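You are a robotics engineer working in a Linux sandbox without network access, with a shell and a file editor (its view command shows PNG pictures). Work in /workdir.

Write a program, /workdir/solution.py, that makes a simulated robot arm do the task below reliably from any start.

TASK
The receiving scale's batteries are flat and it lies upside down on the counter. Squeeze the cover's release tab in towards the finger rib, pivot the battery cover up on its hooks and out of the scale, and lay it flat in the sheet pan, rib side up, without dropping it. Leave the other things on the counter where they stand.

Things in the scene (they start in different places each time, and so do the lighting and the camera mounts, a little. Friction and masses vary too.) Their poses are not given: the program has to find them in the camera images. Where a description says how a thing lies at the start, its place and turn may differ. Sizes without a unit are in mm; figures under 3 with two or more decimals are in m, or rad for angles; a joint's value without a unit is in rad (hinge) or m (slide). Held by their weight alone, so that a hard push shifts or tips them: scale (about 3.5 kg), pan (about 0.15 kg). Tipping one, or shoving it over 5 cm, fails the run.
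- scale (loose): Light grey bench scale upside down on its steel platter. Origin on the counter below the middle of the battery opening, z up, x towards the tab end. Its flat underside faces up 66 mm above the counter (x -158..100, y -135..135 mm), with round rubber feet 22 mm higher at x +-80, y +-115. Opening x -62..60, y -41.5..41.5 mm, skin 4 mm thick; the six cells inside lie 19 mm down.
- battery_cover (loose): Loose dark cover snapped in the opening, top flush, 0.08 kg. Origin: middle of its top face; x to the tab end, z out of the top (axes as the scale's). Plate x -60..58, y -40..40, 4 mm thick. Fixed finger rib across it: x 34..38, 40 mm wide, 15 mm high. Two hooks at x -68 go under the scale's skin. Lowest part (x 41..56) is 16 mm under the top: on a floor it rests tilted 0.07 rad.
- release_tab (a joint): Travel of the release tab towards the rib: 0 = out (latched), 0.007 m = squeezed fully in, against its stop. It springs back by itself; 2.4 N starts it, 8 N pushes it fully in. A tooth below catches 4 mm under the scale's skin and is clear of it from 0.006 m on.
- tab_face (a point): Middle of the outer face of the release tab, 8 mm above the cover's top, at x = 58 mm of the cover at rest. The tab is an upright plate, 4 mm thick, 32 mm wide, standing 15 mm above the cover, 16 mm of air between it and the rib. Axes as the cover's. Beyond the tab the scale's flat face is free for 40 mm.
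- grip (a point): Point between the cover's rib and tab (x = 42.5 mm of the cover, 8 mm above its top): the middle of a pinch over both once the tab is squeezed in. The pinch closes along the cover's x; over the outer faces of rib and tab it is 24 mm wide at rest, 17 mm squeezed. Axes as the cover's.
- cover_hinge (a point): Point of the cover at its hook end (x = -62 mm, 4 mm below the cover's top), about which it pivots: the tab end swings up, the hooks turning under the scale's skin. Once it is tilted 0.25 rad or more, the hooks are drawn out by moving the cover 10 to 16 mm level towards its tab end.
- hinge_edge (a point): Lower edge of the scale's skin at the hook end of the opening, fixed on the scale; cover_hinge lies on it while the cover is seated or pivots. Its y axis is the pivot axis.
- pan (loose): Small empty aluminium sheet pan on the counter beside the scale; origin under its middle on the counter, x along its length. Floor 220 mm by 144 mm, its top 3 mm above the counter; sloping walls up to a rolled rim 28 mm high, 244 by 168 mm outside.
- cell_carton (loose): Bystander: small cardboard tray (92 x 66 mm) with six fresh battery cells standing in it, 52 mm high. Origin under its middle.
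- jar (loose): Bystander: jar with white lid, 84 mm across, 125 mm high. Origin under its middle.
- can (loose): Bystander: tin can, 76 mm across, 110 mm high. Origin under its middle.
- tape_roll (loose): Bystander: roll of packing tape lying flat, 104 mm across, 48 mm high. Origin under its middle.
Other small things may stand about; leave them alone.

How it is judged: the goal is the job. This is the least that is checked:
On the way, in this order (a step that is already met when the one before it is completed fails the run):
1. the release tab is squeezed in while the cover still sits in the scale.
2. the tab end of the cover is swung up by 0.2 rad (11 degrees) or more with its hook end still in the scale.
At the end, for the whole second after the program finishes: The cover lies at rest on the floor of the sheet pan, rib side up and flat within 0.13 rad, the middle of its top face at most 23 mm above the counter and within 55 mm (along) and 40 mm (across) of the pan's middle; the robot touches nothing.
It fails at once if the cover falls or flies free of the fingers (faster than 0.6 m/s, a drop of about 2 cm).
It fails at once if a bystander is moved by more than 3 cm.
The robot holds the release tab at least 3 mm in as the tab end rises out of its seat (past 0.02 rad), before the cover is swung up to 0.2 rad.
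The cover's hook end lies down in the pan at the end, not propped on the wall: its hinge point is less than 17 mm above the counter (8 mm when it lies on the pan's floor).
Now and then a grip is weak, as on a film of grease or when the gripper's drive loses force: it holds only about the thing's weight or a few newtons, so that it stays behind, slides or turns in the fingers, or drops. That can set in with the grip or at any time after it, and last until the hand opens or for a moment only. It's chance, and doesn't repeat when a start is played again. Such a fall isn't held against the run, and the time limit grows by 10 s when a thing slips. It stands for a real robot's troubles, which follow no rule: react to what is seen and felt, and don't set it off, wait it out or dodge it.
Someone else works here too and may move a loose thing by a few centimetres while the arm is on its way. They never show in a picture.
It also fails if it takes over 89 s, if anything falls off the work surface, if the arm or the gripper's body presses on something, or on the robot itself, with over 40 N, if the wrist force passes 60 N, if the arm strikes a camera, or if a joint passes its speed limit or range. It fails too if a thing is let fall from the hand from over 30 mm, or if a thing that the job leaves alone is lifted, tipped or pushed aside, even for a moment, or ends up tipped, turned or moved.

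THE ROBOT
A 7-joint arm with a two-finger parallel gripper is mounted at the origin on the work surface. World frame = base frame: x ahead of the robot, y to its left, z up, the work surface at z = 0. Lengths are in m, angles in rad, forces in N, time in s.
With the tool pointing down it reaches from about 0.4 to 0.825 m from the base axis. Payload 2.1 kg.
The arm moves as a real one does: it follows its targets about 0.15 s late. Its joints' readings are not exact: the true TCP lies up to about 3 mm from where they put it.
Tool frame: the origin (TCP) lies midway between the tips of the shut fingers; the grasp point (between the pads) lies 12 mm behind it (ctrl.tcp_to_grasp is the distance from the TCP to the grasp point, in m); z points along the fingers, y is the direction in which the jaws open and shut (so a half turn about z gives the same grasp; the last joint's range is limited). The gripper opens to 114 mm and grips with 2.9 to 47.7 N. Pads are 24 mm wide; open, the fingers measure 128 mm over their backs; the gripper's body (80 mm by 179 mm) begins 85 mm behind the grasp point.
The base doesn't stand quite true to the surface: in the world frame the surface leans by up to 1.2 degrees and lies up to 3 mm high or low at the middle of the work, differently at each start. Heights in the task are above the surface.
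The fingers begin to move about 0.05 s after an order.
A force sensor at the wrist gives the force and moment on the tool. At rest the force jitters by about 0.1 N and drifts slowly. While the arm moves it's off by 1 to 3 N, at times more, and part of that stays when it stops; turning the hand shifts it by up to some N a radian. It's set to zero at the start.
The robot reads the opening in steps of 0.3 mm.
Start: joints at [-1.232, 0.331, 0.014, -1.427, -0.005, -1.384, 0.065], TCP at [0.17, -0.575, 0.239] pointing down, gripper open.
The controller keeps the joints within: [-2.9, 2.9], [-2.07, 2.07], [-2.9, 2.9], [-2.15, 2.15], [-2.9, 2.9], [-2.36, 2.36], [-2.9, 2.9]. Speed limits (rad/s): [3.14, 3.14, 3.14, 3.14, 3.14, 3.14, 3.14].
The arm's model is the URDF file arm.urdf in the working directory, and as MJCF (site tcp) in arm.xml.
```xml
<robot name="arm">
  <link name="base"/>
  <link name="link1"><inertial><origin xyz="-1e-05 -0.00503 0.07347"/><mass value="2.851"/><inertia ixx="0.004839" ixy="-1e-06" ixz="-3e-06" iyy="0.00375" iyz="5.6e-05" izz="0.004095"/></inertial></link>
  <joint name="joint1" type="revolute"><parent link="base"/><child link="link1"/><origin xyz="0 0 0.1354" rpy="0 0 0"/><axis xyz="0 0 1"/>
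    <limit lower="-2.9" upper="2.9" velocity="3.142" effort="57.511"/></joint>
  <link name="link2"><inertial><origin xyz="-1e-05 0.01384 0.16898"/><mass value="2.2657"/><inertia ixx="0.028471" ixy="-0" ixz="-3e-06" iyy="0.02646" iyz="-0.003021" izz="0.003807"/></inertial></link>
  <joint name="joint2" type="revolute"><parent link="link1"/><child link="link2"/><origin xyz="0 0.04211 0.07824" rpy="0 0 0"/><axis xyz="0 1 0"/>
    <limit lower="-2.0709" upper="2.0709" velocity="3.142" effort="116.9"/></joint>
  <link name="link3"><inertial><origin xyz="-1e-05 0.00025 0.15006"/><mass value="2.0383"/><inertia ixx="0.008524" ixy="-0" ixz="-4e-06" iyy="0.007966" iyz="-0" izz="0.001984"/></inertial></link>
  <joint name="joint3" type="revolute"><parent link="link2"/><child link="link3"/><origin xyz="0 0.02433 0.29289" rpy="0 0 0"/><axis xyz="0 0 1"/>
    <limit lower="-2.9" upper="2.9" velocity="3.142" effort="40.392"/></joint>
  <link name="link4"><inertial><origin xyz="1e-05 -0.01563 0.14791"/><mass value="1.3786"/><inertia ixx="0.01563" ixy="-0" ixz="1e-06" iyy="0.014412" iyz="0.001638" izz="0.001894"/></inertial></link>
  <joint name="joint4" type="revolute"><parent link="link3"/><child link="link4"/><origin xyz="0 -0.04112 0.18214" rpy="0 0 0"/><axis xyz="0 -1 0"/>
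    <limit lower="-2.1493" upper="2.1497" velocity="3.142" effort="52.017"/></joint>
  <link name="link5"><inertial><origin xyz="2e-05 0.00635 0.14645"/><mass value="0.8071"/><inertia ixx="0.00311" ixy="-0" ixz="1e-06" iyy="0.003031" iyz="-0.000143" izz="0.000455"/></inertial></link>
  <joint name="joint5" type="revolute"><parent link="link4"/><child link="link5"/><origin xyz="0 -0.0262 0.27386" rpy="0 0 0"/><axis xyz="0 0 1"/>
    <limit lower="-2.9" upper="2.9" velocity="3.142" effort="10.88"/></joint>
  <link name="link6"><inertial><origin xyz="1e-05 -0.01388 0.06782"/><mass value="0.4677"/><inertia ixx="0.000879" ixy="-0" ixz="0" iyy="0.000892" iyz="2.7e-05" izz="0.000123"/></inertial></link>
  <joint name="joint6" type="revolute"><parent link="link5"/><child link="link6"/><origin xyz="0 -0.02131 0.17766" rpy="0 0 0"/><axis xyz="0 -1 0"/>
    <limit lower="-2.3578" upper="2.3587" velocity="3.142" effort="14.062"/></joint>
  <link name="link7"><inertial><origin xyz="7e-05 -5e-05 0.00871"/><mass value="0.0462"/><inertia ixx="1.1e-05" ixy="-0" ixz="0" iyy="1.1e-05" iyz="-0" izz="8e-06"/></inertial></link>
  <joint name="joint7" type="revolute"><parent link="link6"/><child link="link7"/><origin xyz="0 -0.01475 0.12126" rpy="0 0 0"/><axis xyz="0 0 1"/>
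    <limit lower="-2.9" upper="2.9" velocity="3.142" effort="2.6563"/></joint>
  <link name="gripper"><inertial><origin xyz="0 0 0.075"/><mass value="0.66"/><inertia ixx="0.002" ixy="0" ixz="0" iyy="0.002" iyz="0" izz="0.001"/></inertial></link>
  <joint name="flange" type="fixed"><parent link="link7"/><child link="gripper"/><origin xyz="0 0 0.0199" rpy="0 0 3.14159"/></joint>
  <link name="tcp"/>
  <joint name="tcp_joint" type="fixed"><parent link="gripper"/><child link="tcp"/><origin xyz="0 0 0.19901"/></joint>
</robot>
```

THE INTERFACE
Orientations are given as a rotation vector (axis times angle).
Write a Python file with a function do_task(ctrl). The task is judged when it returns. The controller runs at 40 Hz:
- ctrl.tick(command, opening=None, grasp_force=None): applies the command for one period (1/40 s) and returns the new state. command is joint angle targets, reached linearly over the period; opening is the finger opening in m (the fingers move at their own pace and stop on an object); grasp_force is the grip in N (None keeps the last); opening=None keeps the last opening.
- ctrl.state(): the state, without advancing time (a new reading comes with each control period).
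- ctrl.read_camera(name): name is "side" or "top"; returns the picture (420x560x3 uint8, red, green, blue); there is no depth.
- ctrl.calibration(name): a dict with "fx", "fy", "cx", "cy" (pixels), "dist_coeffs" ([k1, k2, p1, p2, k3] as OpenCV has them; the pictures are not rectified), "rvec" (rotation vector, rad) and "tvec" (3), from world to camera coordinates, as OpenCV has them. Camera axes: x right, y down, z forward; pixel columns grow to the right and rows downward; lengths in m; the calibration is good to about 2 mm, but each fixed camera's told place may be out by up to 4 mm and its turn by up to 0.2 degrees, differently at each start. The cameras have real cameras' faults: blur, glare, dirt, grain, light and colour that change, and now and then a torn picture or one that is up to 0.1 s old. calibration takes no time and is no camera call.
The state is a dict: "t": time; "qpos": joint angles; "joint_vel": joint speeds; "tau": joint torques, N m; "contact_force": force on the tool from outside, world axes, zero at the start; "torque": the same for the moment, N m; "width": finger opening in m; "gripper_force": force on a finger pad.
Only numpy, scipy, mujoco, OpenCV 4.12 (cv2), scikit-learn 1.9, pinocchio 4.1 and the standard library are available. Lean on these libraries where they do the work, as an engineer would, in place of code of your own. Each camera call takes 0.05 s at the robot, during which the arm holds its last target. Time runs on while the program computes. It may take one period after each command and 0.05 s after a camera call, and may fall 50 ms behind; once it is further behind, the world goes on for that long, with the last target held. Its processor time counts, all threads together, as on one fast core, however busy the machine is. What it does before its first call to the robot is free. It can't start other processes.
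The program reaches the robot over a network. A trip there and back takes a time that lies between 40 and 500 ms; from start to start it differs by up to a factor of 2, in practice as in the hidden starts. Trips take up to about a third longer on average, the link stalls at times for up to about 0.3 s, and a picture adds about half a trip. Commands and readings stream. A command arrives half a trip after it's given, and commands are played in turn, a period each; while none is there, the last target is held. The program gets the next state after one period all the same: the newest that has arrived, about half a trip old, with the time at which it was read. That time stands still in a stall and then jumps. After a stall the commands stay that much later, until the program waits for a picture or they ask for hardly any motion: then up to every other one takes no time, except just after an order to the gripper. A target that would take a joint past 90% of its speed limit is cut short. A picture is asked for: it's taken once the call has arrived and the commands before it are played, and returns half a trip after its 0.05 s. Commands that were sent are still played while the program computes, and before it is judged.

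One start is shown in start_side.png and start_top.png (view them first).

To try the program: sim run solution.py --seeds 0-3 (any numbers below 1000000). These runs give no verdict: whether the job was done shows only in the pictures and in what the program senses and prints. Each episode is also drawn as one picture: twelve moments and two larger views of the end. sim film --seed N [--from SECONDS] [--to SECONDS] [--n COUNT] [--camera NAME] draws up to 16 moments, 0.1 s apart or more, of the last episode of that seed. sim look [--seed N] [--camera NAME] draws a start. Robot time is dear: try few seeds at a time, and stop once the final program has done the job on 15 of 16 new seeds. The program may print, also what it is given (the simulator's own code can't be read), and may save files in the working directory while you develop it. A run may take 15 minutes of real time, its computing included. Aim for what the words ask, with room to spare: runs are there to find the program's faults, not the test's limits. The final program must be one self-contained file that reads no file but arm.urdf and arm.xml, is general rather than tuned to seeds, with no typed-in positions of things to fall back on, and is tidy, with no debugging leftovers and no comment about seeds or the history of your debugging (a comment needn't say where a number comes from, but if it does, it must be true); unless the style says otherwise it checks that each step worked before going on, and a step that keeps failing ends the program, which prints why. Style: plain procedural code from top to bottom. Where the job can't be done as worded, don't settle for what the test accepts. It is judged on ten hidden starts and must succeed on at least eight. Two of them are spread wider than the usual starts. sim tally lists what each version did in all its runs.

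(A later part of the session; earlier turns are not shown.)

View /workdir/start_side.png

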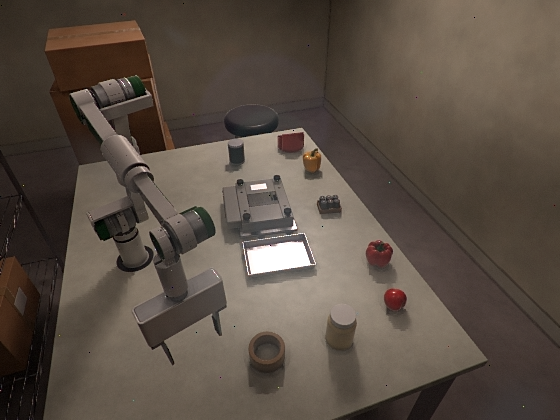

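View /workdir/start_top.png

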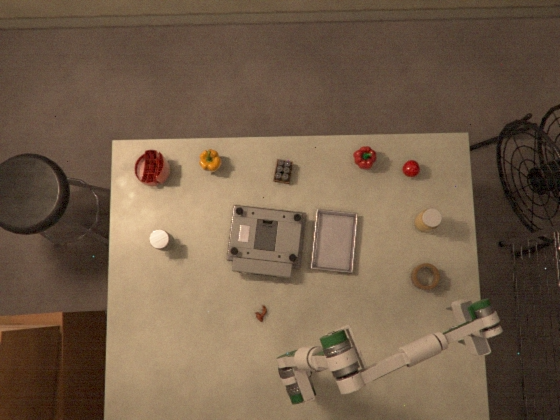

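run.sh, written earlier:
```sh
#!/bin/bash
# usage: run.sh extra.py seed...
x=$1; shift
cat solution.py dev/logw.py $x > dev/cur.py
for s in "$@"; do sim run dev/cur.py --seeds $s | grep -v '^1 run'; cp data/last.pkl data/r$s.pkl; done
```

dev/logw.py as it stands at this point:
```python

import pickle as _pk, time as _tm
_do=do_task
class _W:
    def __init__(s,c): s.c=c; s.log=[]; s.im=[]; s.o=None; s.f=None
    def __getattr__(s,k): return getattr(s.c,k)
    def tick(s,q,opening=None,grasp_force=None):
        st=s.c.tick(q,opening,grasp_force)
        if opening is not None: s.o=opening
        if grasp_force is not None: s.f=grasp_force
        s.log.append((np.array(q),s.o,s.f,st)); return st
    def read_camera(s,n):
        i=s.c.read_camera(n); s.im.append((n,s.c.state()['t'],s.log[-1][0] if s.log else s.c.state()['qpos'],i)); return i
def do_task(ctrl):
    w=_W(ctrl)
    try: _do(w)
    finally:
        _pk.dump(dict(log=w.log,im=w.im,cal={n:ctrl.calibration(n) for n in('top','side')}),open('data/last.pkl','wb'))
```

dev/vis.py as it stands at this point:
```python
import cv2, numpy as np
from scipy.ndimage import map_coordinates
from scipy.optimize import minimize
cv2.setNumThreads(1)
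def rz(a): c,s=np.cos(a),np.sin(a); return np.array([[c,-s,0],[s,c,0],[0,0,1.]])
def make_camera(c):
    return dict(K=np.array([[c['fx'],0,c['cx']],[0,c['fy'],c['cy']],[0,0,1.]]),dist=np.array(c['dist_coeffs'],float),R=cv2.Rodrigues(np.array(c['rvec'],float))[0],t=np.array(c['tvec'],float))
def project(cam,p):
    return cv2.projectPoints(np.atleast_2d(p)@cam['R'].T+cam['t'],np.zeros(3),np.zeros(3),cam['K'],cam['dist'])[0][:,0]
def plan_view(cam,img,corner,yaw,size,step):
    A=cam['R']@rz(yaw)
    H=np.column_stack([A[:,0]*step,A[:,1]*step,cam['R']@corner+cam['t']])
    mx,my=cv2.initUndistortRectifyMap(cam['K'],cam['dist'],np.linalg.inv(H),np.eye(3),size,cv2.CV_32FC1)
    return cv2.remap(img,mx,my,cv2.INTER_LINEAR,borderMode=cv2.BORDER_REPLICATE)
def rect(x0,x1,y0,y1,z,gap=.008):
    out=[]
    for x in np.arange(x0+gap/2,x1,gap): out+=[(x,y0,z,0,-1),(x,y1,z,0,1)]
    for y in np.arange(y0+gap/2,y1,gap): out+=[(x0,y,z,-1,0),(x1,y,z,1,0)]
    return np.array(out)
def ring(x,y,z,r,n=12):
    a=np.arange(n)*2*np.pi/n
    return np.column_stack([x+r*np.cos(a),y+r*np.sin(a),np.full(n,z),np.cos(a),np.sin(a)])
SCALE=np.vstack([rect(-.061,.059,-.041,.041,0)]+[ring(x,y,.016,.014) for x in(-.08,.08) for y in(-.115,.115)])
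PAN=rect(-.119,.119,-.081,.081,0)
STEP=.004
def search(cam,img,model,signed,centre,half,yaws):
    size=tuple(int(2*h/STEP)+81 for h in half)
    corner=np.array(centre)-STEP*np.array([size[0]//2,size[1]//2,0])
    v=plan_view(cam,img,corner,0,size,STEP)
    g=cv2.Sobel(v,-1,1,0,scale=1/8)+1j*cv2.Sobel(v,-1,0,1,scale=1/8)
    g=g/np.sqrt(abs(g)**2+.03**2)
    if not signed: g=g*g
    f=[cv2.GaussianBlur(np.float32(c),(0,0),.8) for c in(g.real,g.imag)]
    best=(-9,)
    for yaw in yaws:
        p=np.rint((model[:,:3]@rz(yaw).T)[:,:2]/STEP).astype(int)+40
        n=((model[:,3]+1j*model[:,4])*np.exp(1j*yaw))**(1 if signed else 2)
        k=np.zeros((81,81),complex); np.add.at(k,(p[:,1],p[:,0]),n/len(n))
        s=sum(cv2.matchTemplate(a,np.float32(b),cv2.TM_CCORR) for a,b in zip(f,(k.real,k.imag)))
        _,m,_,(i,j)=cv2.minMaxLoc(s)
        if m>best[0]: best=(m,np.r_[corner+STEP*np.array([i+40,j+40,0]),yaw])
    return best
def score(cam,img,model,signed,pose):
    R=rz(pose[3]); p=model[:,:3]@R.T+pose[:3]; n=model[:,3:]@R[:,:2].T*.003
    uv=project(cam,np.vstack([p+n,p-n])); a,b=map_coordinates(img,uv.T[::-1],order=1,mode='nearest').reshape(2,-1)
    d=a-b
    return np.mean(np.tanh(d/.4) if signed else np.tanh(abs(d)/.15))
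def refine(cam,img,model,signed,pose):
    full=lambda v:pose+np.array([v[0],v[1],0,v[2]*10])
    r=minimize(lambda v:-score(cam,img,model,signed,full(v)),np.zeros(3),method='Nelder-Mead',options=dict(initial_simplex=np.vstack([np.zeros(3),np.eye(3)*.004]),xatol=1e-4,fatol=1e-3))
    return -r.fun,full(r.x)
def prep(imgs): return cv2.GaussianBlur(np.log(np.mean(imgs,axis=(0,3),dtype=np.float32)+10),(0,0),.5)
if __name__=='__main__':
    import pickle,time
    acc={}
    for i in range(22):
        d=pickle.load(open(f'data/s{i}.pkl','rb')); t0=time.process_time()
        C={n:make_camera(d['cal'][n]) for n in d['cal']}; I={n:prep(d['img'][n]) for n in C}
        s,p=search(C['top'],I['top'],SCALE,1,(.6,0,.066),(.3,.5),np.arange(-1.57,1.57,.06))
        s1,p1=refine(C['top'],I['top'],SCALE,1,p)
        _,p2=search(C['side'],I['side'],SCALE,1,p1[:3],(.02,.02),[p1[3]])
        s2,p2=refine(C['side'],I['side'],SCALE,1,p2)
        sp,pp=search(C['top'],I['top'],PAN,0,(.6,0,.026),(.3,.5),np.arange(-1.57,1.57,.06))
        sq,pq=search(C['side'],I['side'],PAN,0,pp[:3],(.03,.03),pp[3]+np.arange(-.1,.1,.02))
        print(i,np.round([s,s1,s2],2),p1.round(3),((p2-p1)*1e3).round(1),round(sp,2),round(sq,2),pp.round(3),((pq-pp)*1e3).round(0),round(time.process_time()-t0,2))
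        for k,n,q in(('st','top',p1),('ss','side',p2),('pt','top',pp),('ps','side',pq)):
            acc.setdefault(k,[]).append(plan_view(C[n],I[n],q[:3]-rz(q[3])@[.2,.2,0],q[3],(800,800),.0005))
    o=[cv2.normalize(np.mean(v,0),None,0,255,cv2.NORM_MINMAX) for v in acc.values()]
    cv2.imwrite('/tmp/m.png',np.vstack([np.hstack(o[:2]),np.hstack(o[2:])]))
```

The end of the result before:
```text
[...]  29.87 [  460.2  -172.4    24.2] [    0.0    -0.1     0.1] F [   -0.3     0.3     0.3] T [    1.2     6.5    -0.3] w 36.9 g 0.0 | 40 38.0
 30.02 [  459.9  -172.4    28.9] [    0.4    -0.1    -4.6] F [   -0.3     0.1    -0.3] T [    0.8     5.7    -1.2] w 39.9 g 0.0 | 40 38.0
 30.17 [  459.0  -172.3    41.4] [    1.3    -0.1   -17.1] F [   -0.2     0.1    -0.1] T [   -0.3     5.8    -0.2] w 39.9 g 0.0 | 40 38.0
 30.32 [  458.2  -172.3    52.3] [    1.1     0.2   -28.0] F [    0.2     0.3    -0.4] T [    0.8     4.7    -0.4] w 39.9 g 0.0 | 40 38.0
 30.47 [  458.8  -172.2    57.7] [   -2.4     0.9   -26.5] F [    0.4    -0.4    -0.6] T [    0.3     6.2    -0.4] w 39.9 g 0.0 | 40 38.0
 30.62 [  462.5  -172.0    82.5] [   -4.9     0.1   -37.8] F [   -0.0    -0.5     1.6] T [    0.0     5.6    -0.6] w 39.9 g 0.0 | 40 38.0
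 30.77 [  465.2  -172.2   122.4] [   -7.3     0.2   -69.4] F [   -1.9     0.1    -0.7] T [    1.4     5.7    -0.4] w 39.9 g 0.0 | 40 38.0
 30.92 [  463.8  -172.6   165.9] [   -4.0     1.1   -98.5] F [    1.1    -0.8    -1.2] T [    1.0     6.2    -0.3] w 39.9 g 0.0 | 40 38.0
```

```bash
cd /workdir; cat > dev/fault.py <<'E'

_F=dict(n=None,done=False,on=False,left=0)
def _arm(name):
    f=globals()[name]
    def g(*a,**k):
        if not _F['done']: _F['n']=int(F_DELAY/PERIOD); _F['done']=True
        return f(*a,**k)
    globals()[name]=g
_arm(F_STAGE)
_t0=_W.tick
def _t(s,q,opening=None,grasp_force=None):
    if _F['n'] is not None:
        _F['n']-=1
        if _F['n']<0:
            _F['n']=None; print('  FAULT',F_KIND,s.log[-1][3]['t'])
            if F_KIND=='weak': grasp_force=2.9
            else: opening=.028; _F['left']=16
    elif _F['left']:
        _F['left']-=1
        if not _F['left'] and opening is None: opening=0.
        elif opening is not None: _F['left']=0
    return _t0(s,q,opening,grasp_force)
_W.tick=_t
E
cat > dev/frun.sh <<'E'
#!/bin/bash
# frun.sh seed stage delay kind
d=dev/f$1.py
(cat solution.py; sed "s#data/last.pkl#data/r$1.pkl#" dev/logw.py; cat dev/trace.py; echo "F_STAGE='$2';F_DELAY=$3;F_KIND='$4'"; cat dev/fault.py) > $d
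(echo "== $*"; sim run $d --seeds $1 | grep -v '^1 run') > dev/out$1.txt; rm $d
E
chmod +x dev/frun.sh; time (dev/frun.sh 5 unhook 1.3 weak & dev/frun.sh 6 unhook 3.4 drop & dev/frun.sh 7 lay_down 0.3 weak & dev/frun.sh 8 lay_down 1.2 drop & wait); cat dev/out{5,6,7,8}.txt
```

```text
== 5 unhook 1.3 weak
seed 5: ran (53.99 s, 3.02 s of it while the program computed)
  peaks (forces smoothed over 0.04 s; joint_speed as a share of its limit): {'wrist_N': 8.69, 'joint_speed': 0.47}
  printed:
      find_scale 0.9 [ 0.463  0.288  0.068 -0.258]
      find_pan 0.9 [ 0.511 -0.122  0.02  -0.185]
      feel_for_rib 12.4 ('corr mm', array([ 5.9, -0. ,  2.6]))
      squeeze 14.8 (array([-0.4,  0.1, -0.2]), 0.016499999999999997)
      FAULT weak 16.1333
    17.0 s: the grip gave way at the scale
      survey 21.3 (np.True_, 'cover', array([ 0.468,  0.286,  0.071, -0.258,  0.   ,  0.   ]), 'in pan', array([-0.122,  0.394,  0.076]), np.float32(0.56))
      feel_for_rib 32.3 ('corr mm', array([-0., -0.,  1.]))
      squeeze 33.9 (array([-0.2,  0.5,  0. ]), 0.016499999999999997)
      unhook 37.7 
      lay_down 47.1 (array([ 0.516, -0.124,  0.023, -0.185]), np.float64(0.0239))
      survey 51.1 (np.False_, 'cover', array([ 0.524, -0.128,  0.016, -0.172,  0.083, -0.005]), 'in pan', array([ 0.009, -0.003,  0.019]), np.float32(0.34))
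    Done: the cover lies in the pan.
seed 5 drawn, picture: /workdir/pics/film_29_5.png
== 6 unhook 3.4 drop
seed 6: ran (67.65 s, 3.83 s of it while the program computed)
  peaks (forces smoothed over 0.04 s; joint_speed as a share of its limit): {'wrist_N': 10.19, 'joint_speed': 0.46}
  printed:
      find_scale 0.8 [ 0.537 -0.129  0.068 -0.148]
      find_pan 0.8 [ 0.667  0.202  0.026 -0.072]
      feel_for_rib 11.8 ('corr mm', array([3.4, 0. , 0.8]))
      squeeze 13.6 (array([-0.3,  0.1, -0.1]), 0.016499999999999997)
      FAULT drop 16.95
    17.9 s: the grip gave way at the scale
      survey 22.0 (np.True_, 'cover', array([ 0.54 , -0.129,  0.069, -0.148,  0.   ,  0.   ]), 'in pan', array([-0.106, -0.339,  0.07 ]), np.float32(0.37))
      feel_for_rib 31.1 ('corr mm', array([1.1, 0. , 9.5]))
      squeeze 32.9 (array([-1.1,  0.1, -0.7]), 0.0168)
      unhook 36.7 
      lay_down 47.0 (array([ 0.672,  0.201,  0.036, -0.072]), np.float64(0.018))
      survey 51.1 (np.False_, 'cover', array([ 0.669,  0.196,  0.06 , -0.052, -0.003,  0.232]), 'in pan', array([-0.003, -0.005,  0.051]), np.float32(0.39))
    61.1 s: the cover's top is not where it was seen
      survey 64.9 (np.False_, 'cover', array([ 0.679,  0.199,  0.029, -0.054,  0.091,  0.016]), 'in pan', array([ 0.007, -0.001,  0.02 ]), np.float32(0.34))
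    Done: the cover lies in the pan.
seed 6 drawn, picture: /workdir/pics/film_30_6.png
== 7 lay_down 0.3 weak
seed 7: ran (35.9 s, 1.95 s of it while the program computed)
  peaks (forces smoothed over 0.04 s; joint_speed as a share of its limit): {'wrist_N': 6.82, 'joint_speed': 0.46}
  printed:
      find_scale 0.9 [ 0.545  0.186  0.068 -0.324]
      find_pan 0.9 [ 0.417 -0.11   0.021  0.132]
      feel_for_rib 12.8 ('corr mm', array([ 6.1, -0. ,  3.3]))
      squeeze 15.3 (array([-0.6,  0.3, -0.2]), 0.016499999999999997)
      unhook 19.0 
      FAULT weak 20.8083
      lay_down 28.7 (array([ 0.423, -0.112,  0.025,  0.132]), np.float64(0.0236))
      survey 33.0 (np.False_, 'cover', array([ 0.424, -0.114,  0.014,  0.129,  0.086,  0.041]), 'in pan', array([ 0.001, -0.002,  0.016]), np.float32(0.51))
    Done: the cover lies in the pan.
seed 7 drawn, picture: /workdir/pics/film_28_7.png
== 8 lay_down 1.2 drop
seed 8: ran (83.46 s, 3.98 s of it while the program computed)
  peaks (forces smoothed over 0.04 s; joint_speed as a share of its limit): {'wrist_N': 15.04, 'joint_speed': 0.48}; upsets: ['pan was moved 16 mm at 22.1 s']
  printed:
      find_scale 0.9 [ 0.495 -0.131  0.065  0.345]
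      find_pan 0.9 [ 0.459  0.321  0.023 -0.057]
      feel_for_rib 13.2 ('corr mm', array([ 4. , -0. ,  2.7]))
      squeeze 15.3 (array([-0.4, -1.1, -0.1]), 0.016499999999999997)
      unhook 19.0 
      FAULT drop 21.7167
    22.6 s: the cover slipped out of the fingers
      survey 27.0 (np.False_, 'cover', array([ 0.473,  0.219,  0.004, -0.001,  0.046, -0.016]), 'in pan', array([ 0.022, -0.118,  0.005]), np.float32(0.5))
      feel_for_rib 37.7 ('corr mm', array([2.4, 0. , 9.7]))
      squeeze 40.2 (array([-2. , -0.1, -0.2]), 0.016499999999999997)
      lay_down 49.6 (array([ 0.458,  0.338,  0.026, -0.062]), np.float64(0.0225))
      survey 54.2 (np.False_, 'cover', array([ 0.463,  0.336,  0.009, -0.063,  0.063,  0.15 ]), 'in pan', array([ 0.004, -0.002,  0.01 ]), np.float32(0.54))
      feel_for_rib 65.4 ('corr mm', array([2.7, 0. , 9.9]))
      squeeze 67.4 (array([-0.6,  0.3, -0.2]), 0.016499999999999997)
      lay_down 75.8 (array([ 0.458,  0.338,  0.026, -0.062]), np.float64(0.0278))
      survey 80.4 (np.False_, 'cover', array([ 0.463,  0.339,  0.007, -0.074,  0.069,  0.168]), 'in pan', array([0.004, 0.   , 0.009]), np.float32(0.54))
    Stopped: the cover is not in the pan, and attempts or time have run out.
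seed 8 drawn, picture: /workdir/pics/film_31_8.png

real	2m13.470s
user	0m0.190s
sys	0m0.081s
```

```bash
cd /workdir; mkdir -p data/keep; cp data/r{0,1,3,4,5,6,7,8}.pkl data/keep/; cat > dev/tc.py <<'E'
exec(open('solution.py').read())
import pickle,time,sys,os
np.set_printoptions(suppress=True,linewidth=200,precision=3)
class Ctl:
    def __init__(s,d): s.d=d; s.k=0
    def calibration(s,n): return s.d['cal'][n]
    def read_camera(s,n): return s.d['im'][s.k+(n=='side')][3]
tiles=[]
for f in sys.argv[1:]:
    d=pickle.load(open(f,'rb')); c=Ctl(d)
    arm=dict(ctrl=c,q=d['im'][0][2]); cf='/tmp/c_'+os.path.basename(f)+str(int(os.path.getmtime(f)))
    if os.path.exists(cf): C,S,P=pickle.load(open(cf,'rb'))
    else:
        C=[make_camera(c,n) for n in('top','side')]; S=find_scale(arm,C); P=find_pan(arm,C,S); pickle.dump((C,S,P),open(cf,'wb'))
    for k in range(2,len(d['im']),2):
        q=d['im'][k][2]
        if abs(q[0]+np.pi/2)>.01: continue
        held=[l for l in d['log'] if l[3]['t']<d['im'][k][1] and forward(l[0])[0][2]<.13][-1]
        c.k=k; arm['q']=q; look(arm,C); t0=time.process_time()
        sc=dict(scale=S,pan=P); P=follow(C,PAN,P); sc['pan']=P
        try: cv,ql=find_cover(C,sc,forward(held[0])[0])
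        except TypeError: cv,ql=find_cover(C,S,forward(held[0])[0])
        print(len(tiles),f[-7:],k,cv,'q %.2f'%ql,'S',(to_local(S,cv[:3])*1e3).round(),'P',((to_local(P,cv[:3])+[0,0,PAN_RIM])*1e3).round(),np.round([roughness(C,p,COVER_TAB_END) for p in(cv,turned_round(cv))],2),lies_in_pan(cv,P),round(time.process_time()-t0,1))
        ims=[]
        for cam in C:
            u0=project(cam,cv[:3])[0].astype(int)-[30,24]; im=cv2.resize(c.read_camera(cam['name'])[u0[1]:u0[1]+48,u0[0]:u0[0]+60,::-1],None,fx=5,fy=5,interpolation=cv2.INTER_CUBIC)
            for u in project(cam,to_world(cv,np.vstack([COVER[::2,:3],[[.05,0,0]]]))): cv2.circle(im,tuple(int(x) for x in (u-u0)*5+2.5),1,(0,0,255),-1)
            ims.append(im)
        t=np.hstack(ims); cv2.putText(t,str(len(tiles)),(3,18),0,.6,(0,255,255),2); tiles.append(t)
while len(tiles)%3: tiles.append(tiles[0]*0)
cv2.imwrite('/tmp/m.png',np.vstack([np.hstack(tiles[i:i+3]) for i in range(0,len(tiles),3)]))
E
python dev/tc.py data/keep/*.pkl
```

View /tmp/m.png

```text
Traceback (most recent call last):
  File "/workdir/dev/tc.py", line 21, in <module>
    try: cv,ql=find_cover(C,sc,forward(held[0])[0])
               ~~~~~~~~~~^^^^^^^^^^^^^^^^^^^^^^^^^^
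  File "<string>", line 335, in find_cover
KeyError: 2
```

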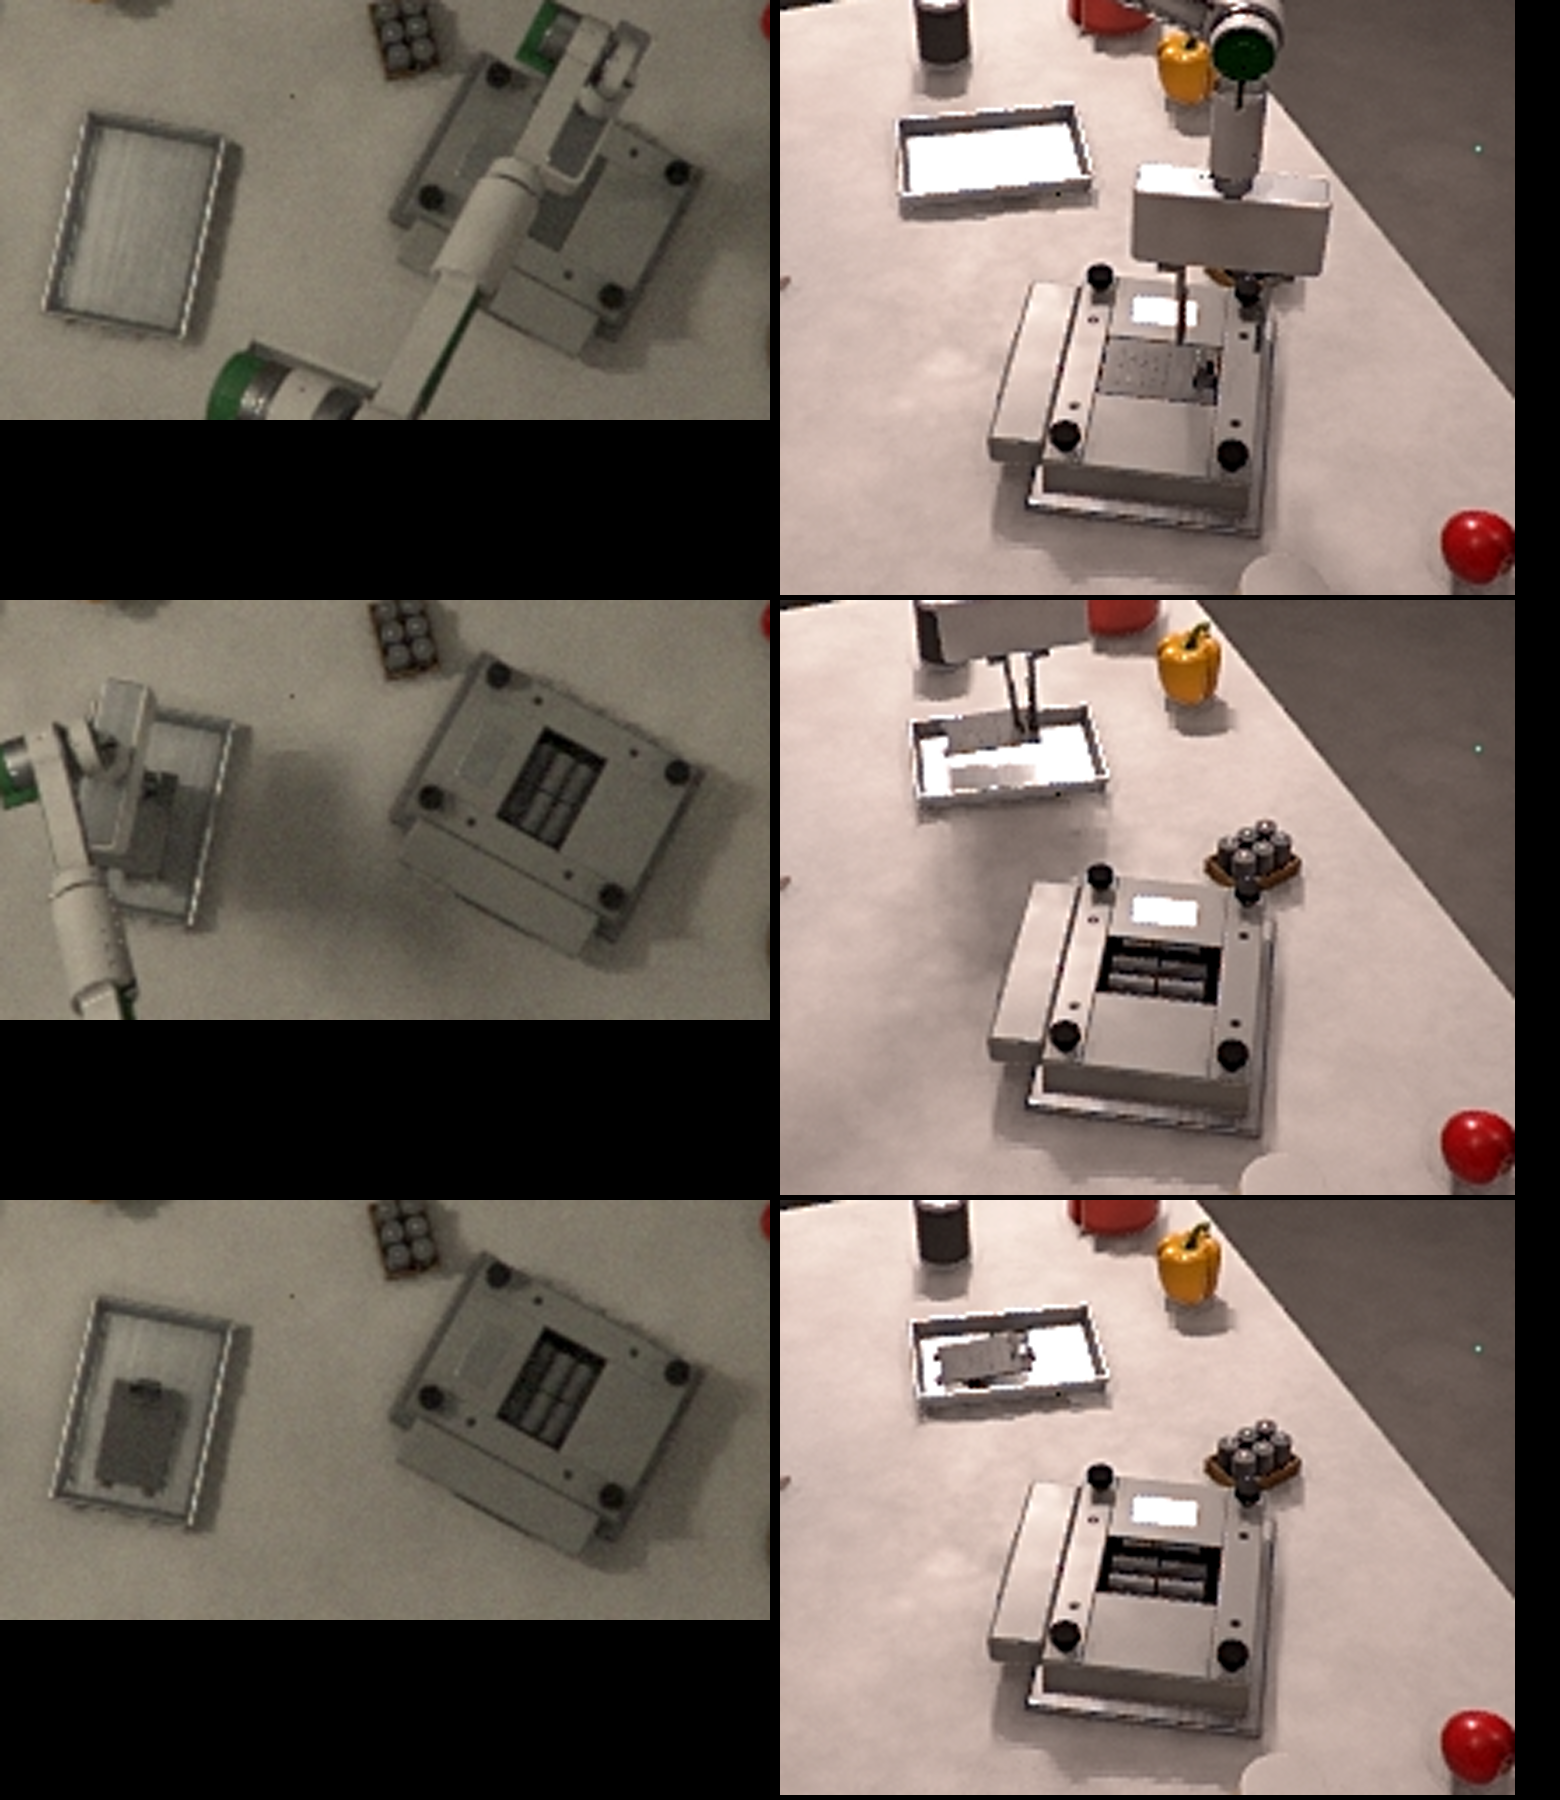

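```bash
cd /workdir; sed -i 's/except TypeError/except KeyError/' dev/tc.py; python dev/tc.py data/keep/*.pkl
```

View /tmp/m.png

```text
0 /r0.pkl 6 [ 0.577  0.214  0.024  0.085  0.108 -0.015] q 0.37 S [-249.  439.  -41.] P [ 4. -7. 19.] [0.31 0.06] True 1.2
1 /r1.pkl 6 [ 0.41  -0.171  0.007 -0.032  0.054  0.147] q 0.45 S [-353. -283.  -56.] P [-2. -1. 11.] [0.59 0.08] False 1.2
2 /r3.pkl 8 [ 0.528 -0.178  0.017 -0.137  0.108  0.003] q 0.58 S [  75. -432.  -47.] P [ 3.  1. 18.] [0.53 0.07] True 2.0
3 /r4.pkl 6 [ 0.598  0.136  0.016 -0.111  0.06   0.006] q 0.40 S [-172.  394.  -51.] P [ 3. -2. 17.] [0.55 0.09] True 1.3
4 /r5.pkl 4 [ 0.463  0.288  0.068 -0.258 -0.012  0.043] q 0.60 S [1. 1. 0.] P [-122.  395.   76.] [0.57 0.04] False 1.3
5 /r5.pkl 10 [ 0.518 -0.127  0.012 -0.17   0.08  -0.008] q 0.34 S [ 160. -386.  -56.] P [ 9. -3. 19.] [0.44 0.06] True 1.2
6 /r6.pkl 4 [ 0.538 -0.127  0.07  -0.129  0.053  0.093] q 0.46 S [1. 2. 1.] P [-105. -337.   71.] [0.47 0.33] False 1.1
7 /r6.pkl 10 [ 0.662  0.197  0.053 -0.061  0.013  0.126] q 0.37 S [ 76. 341. -15.] P [-5. -5. 54.] [0.39 0.21] False 1.3
8 /r6.pkl 14 [ 0.674  0.2    0.019 -0.058  0.097  0.013] q 0.34 S [ 87. 345. -50.] P [ 7. -1. 20.] [0.51 0.05] True 1.0
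9 /r7.pkl 6 [ 0.42  -0.112  0.011  0.11   0.125  0.032] q 0.51 S [ -24. -322.  -57.] P [ 3. -2. 17.] [0.54 0.08] True 1.3
10 /r8.pkl 4 [ 0.469  0.217  0.003 -0.002  0.04   0.021] q 0.50 S [ 93. 337. -62.] P [  22. -119.    7.] [0.45 0.08] False 1.2
11 /r8.pkl 10 [ 0.459  0.335  0.006 -0.061  0.064  0.147] q 0.54 S [124. 451. -59.] P [ 5. -1. 10.] [0.5  0.07] False 1.3
12 /r8.pkl 16 [ 0.459  0.338  0.005 -0.066  0.063  0.17 ] q 0.54 S [125. 454. -60.] P [4. 1. 8.] [0.47 0.08] False 1.2
```

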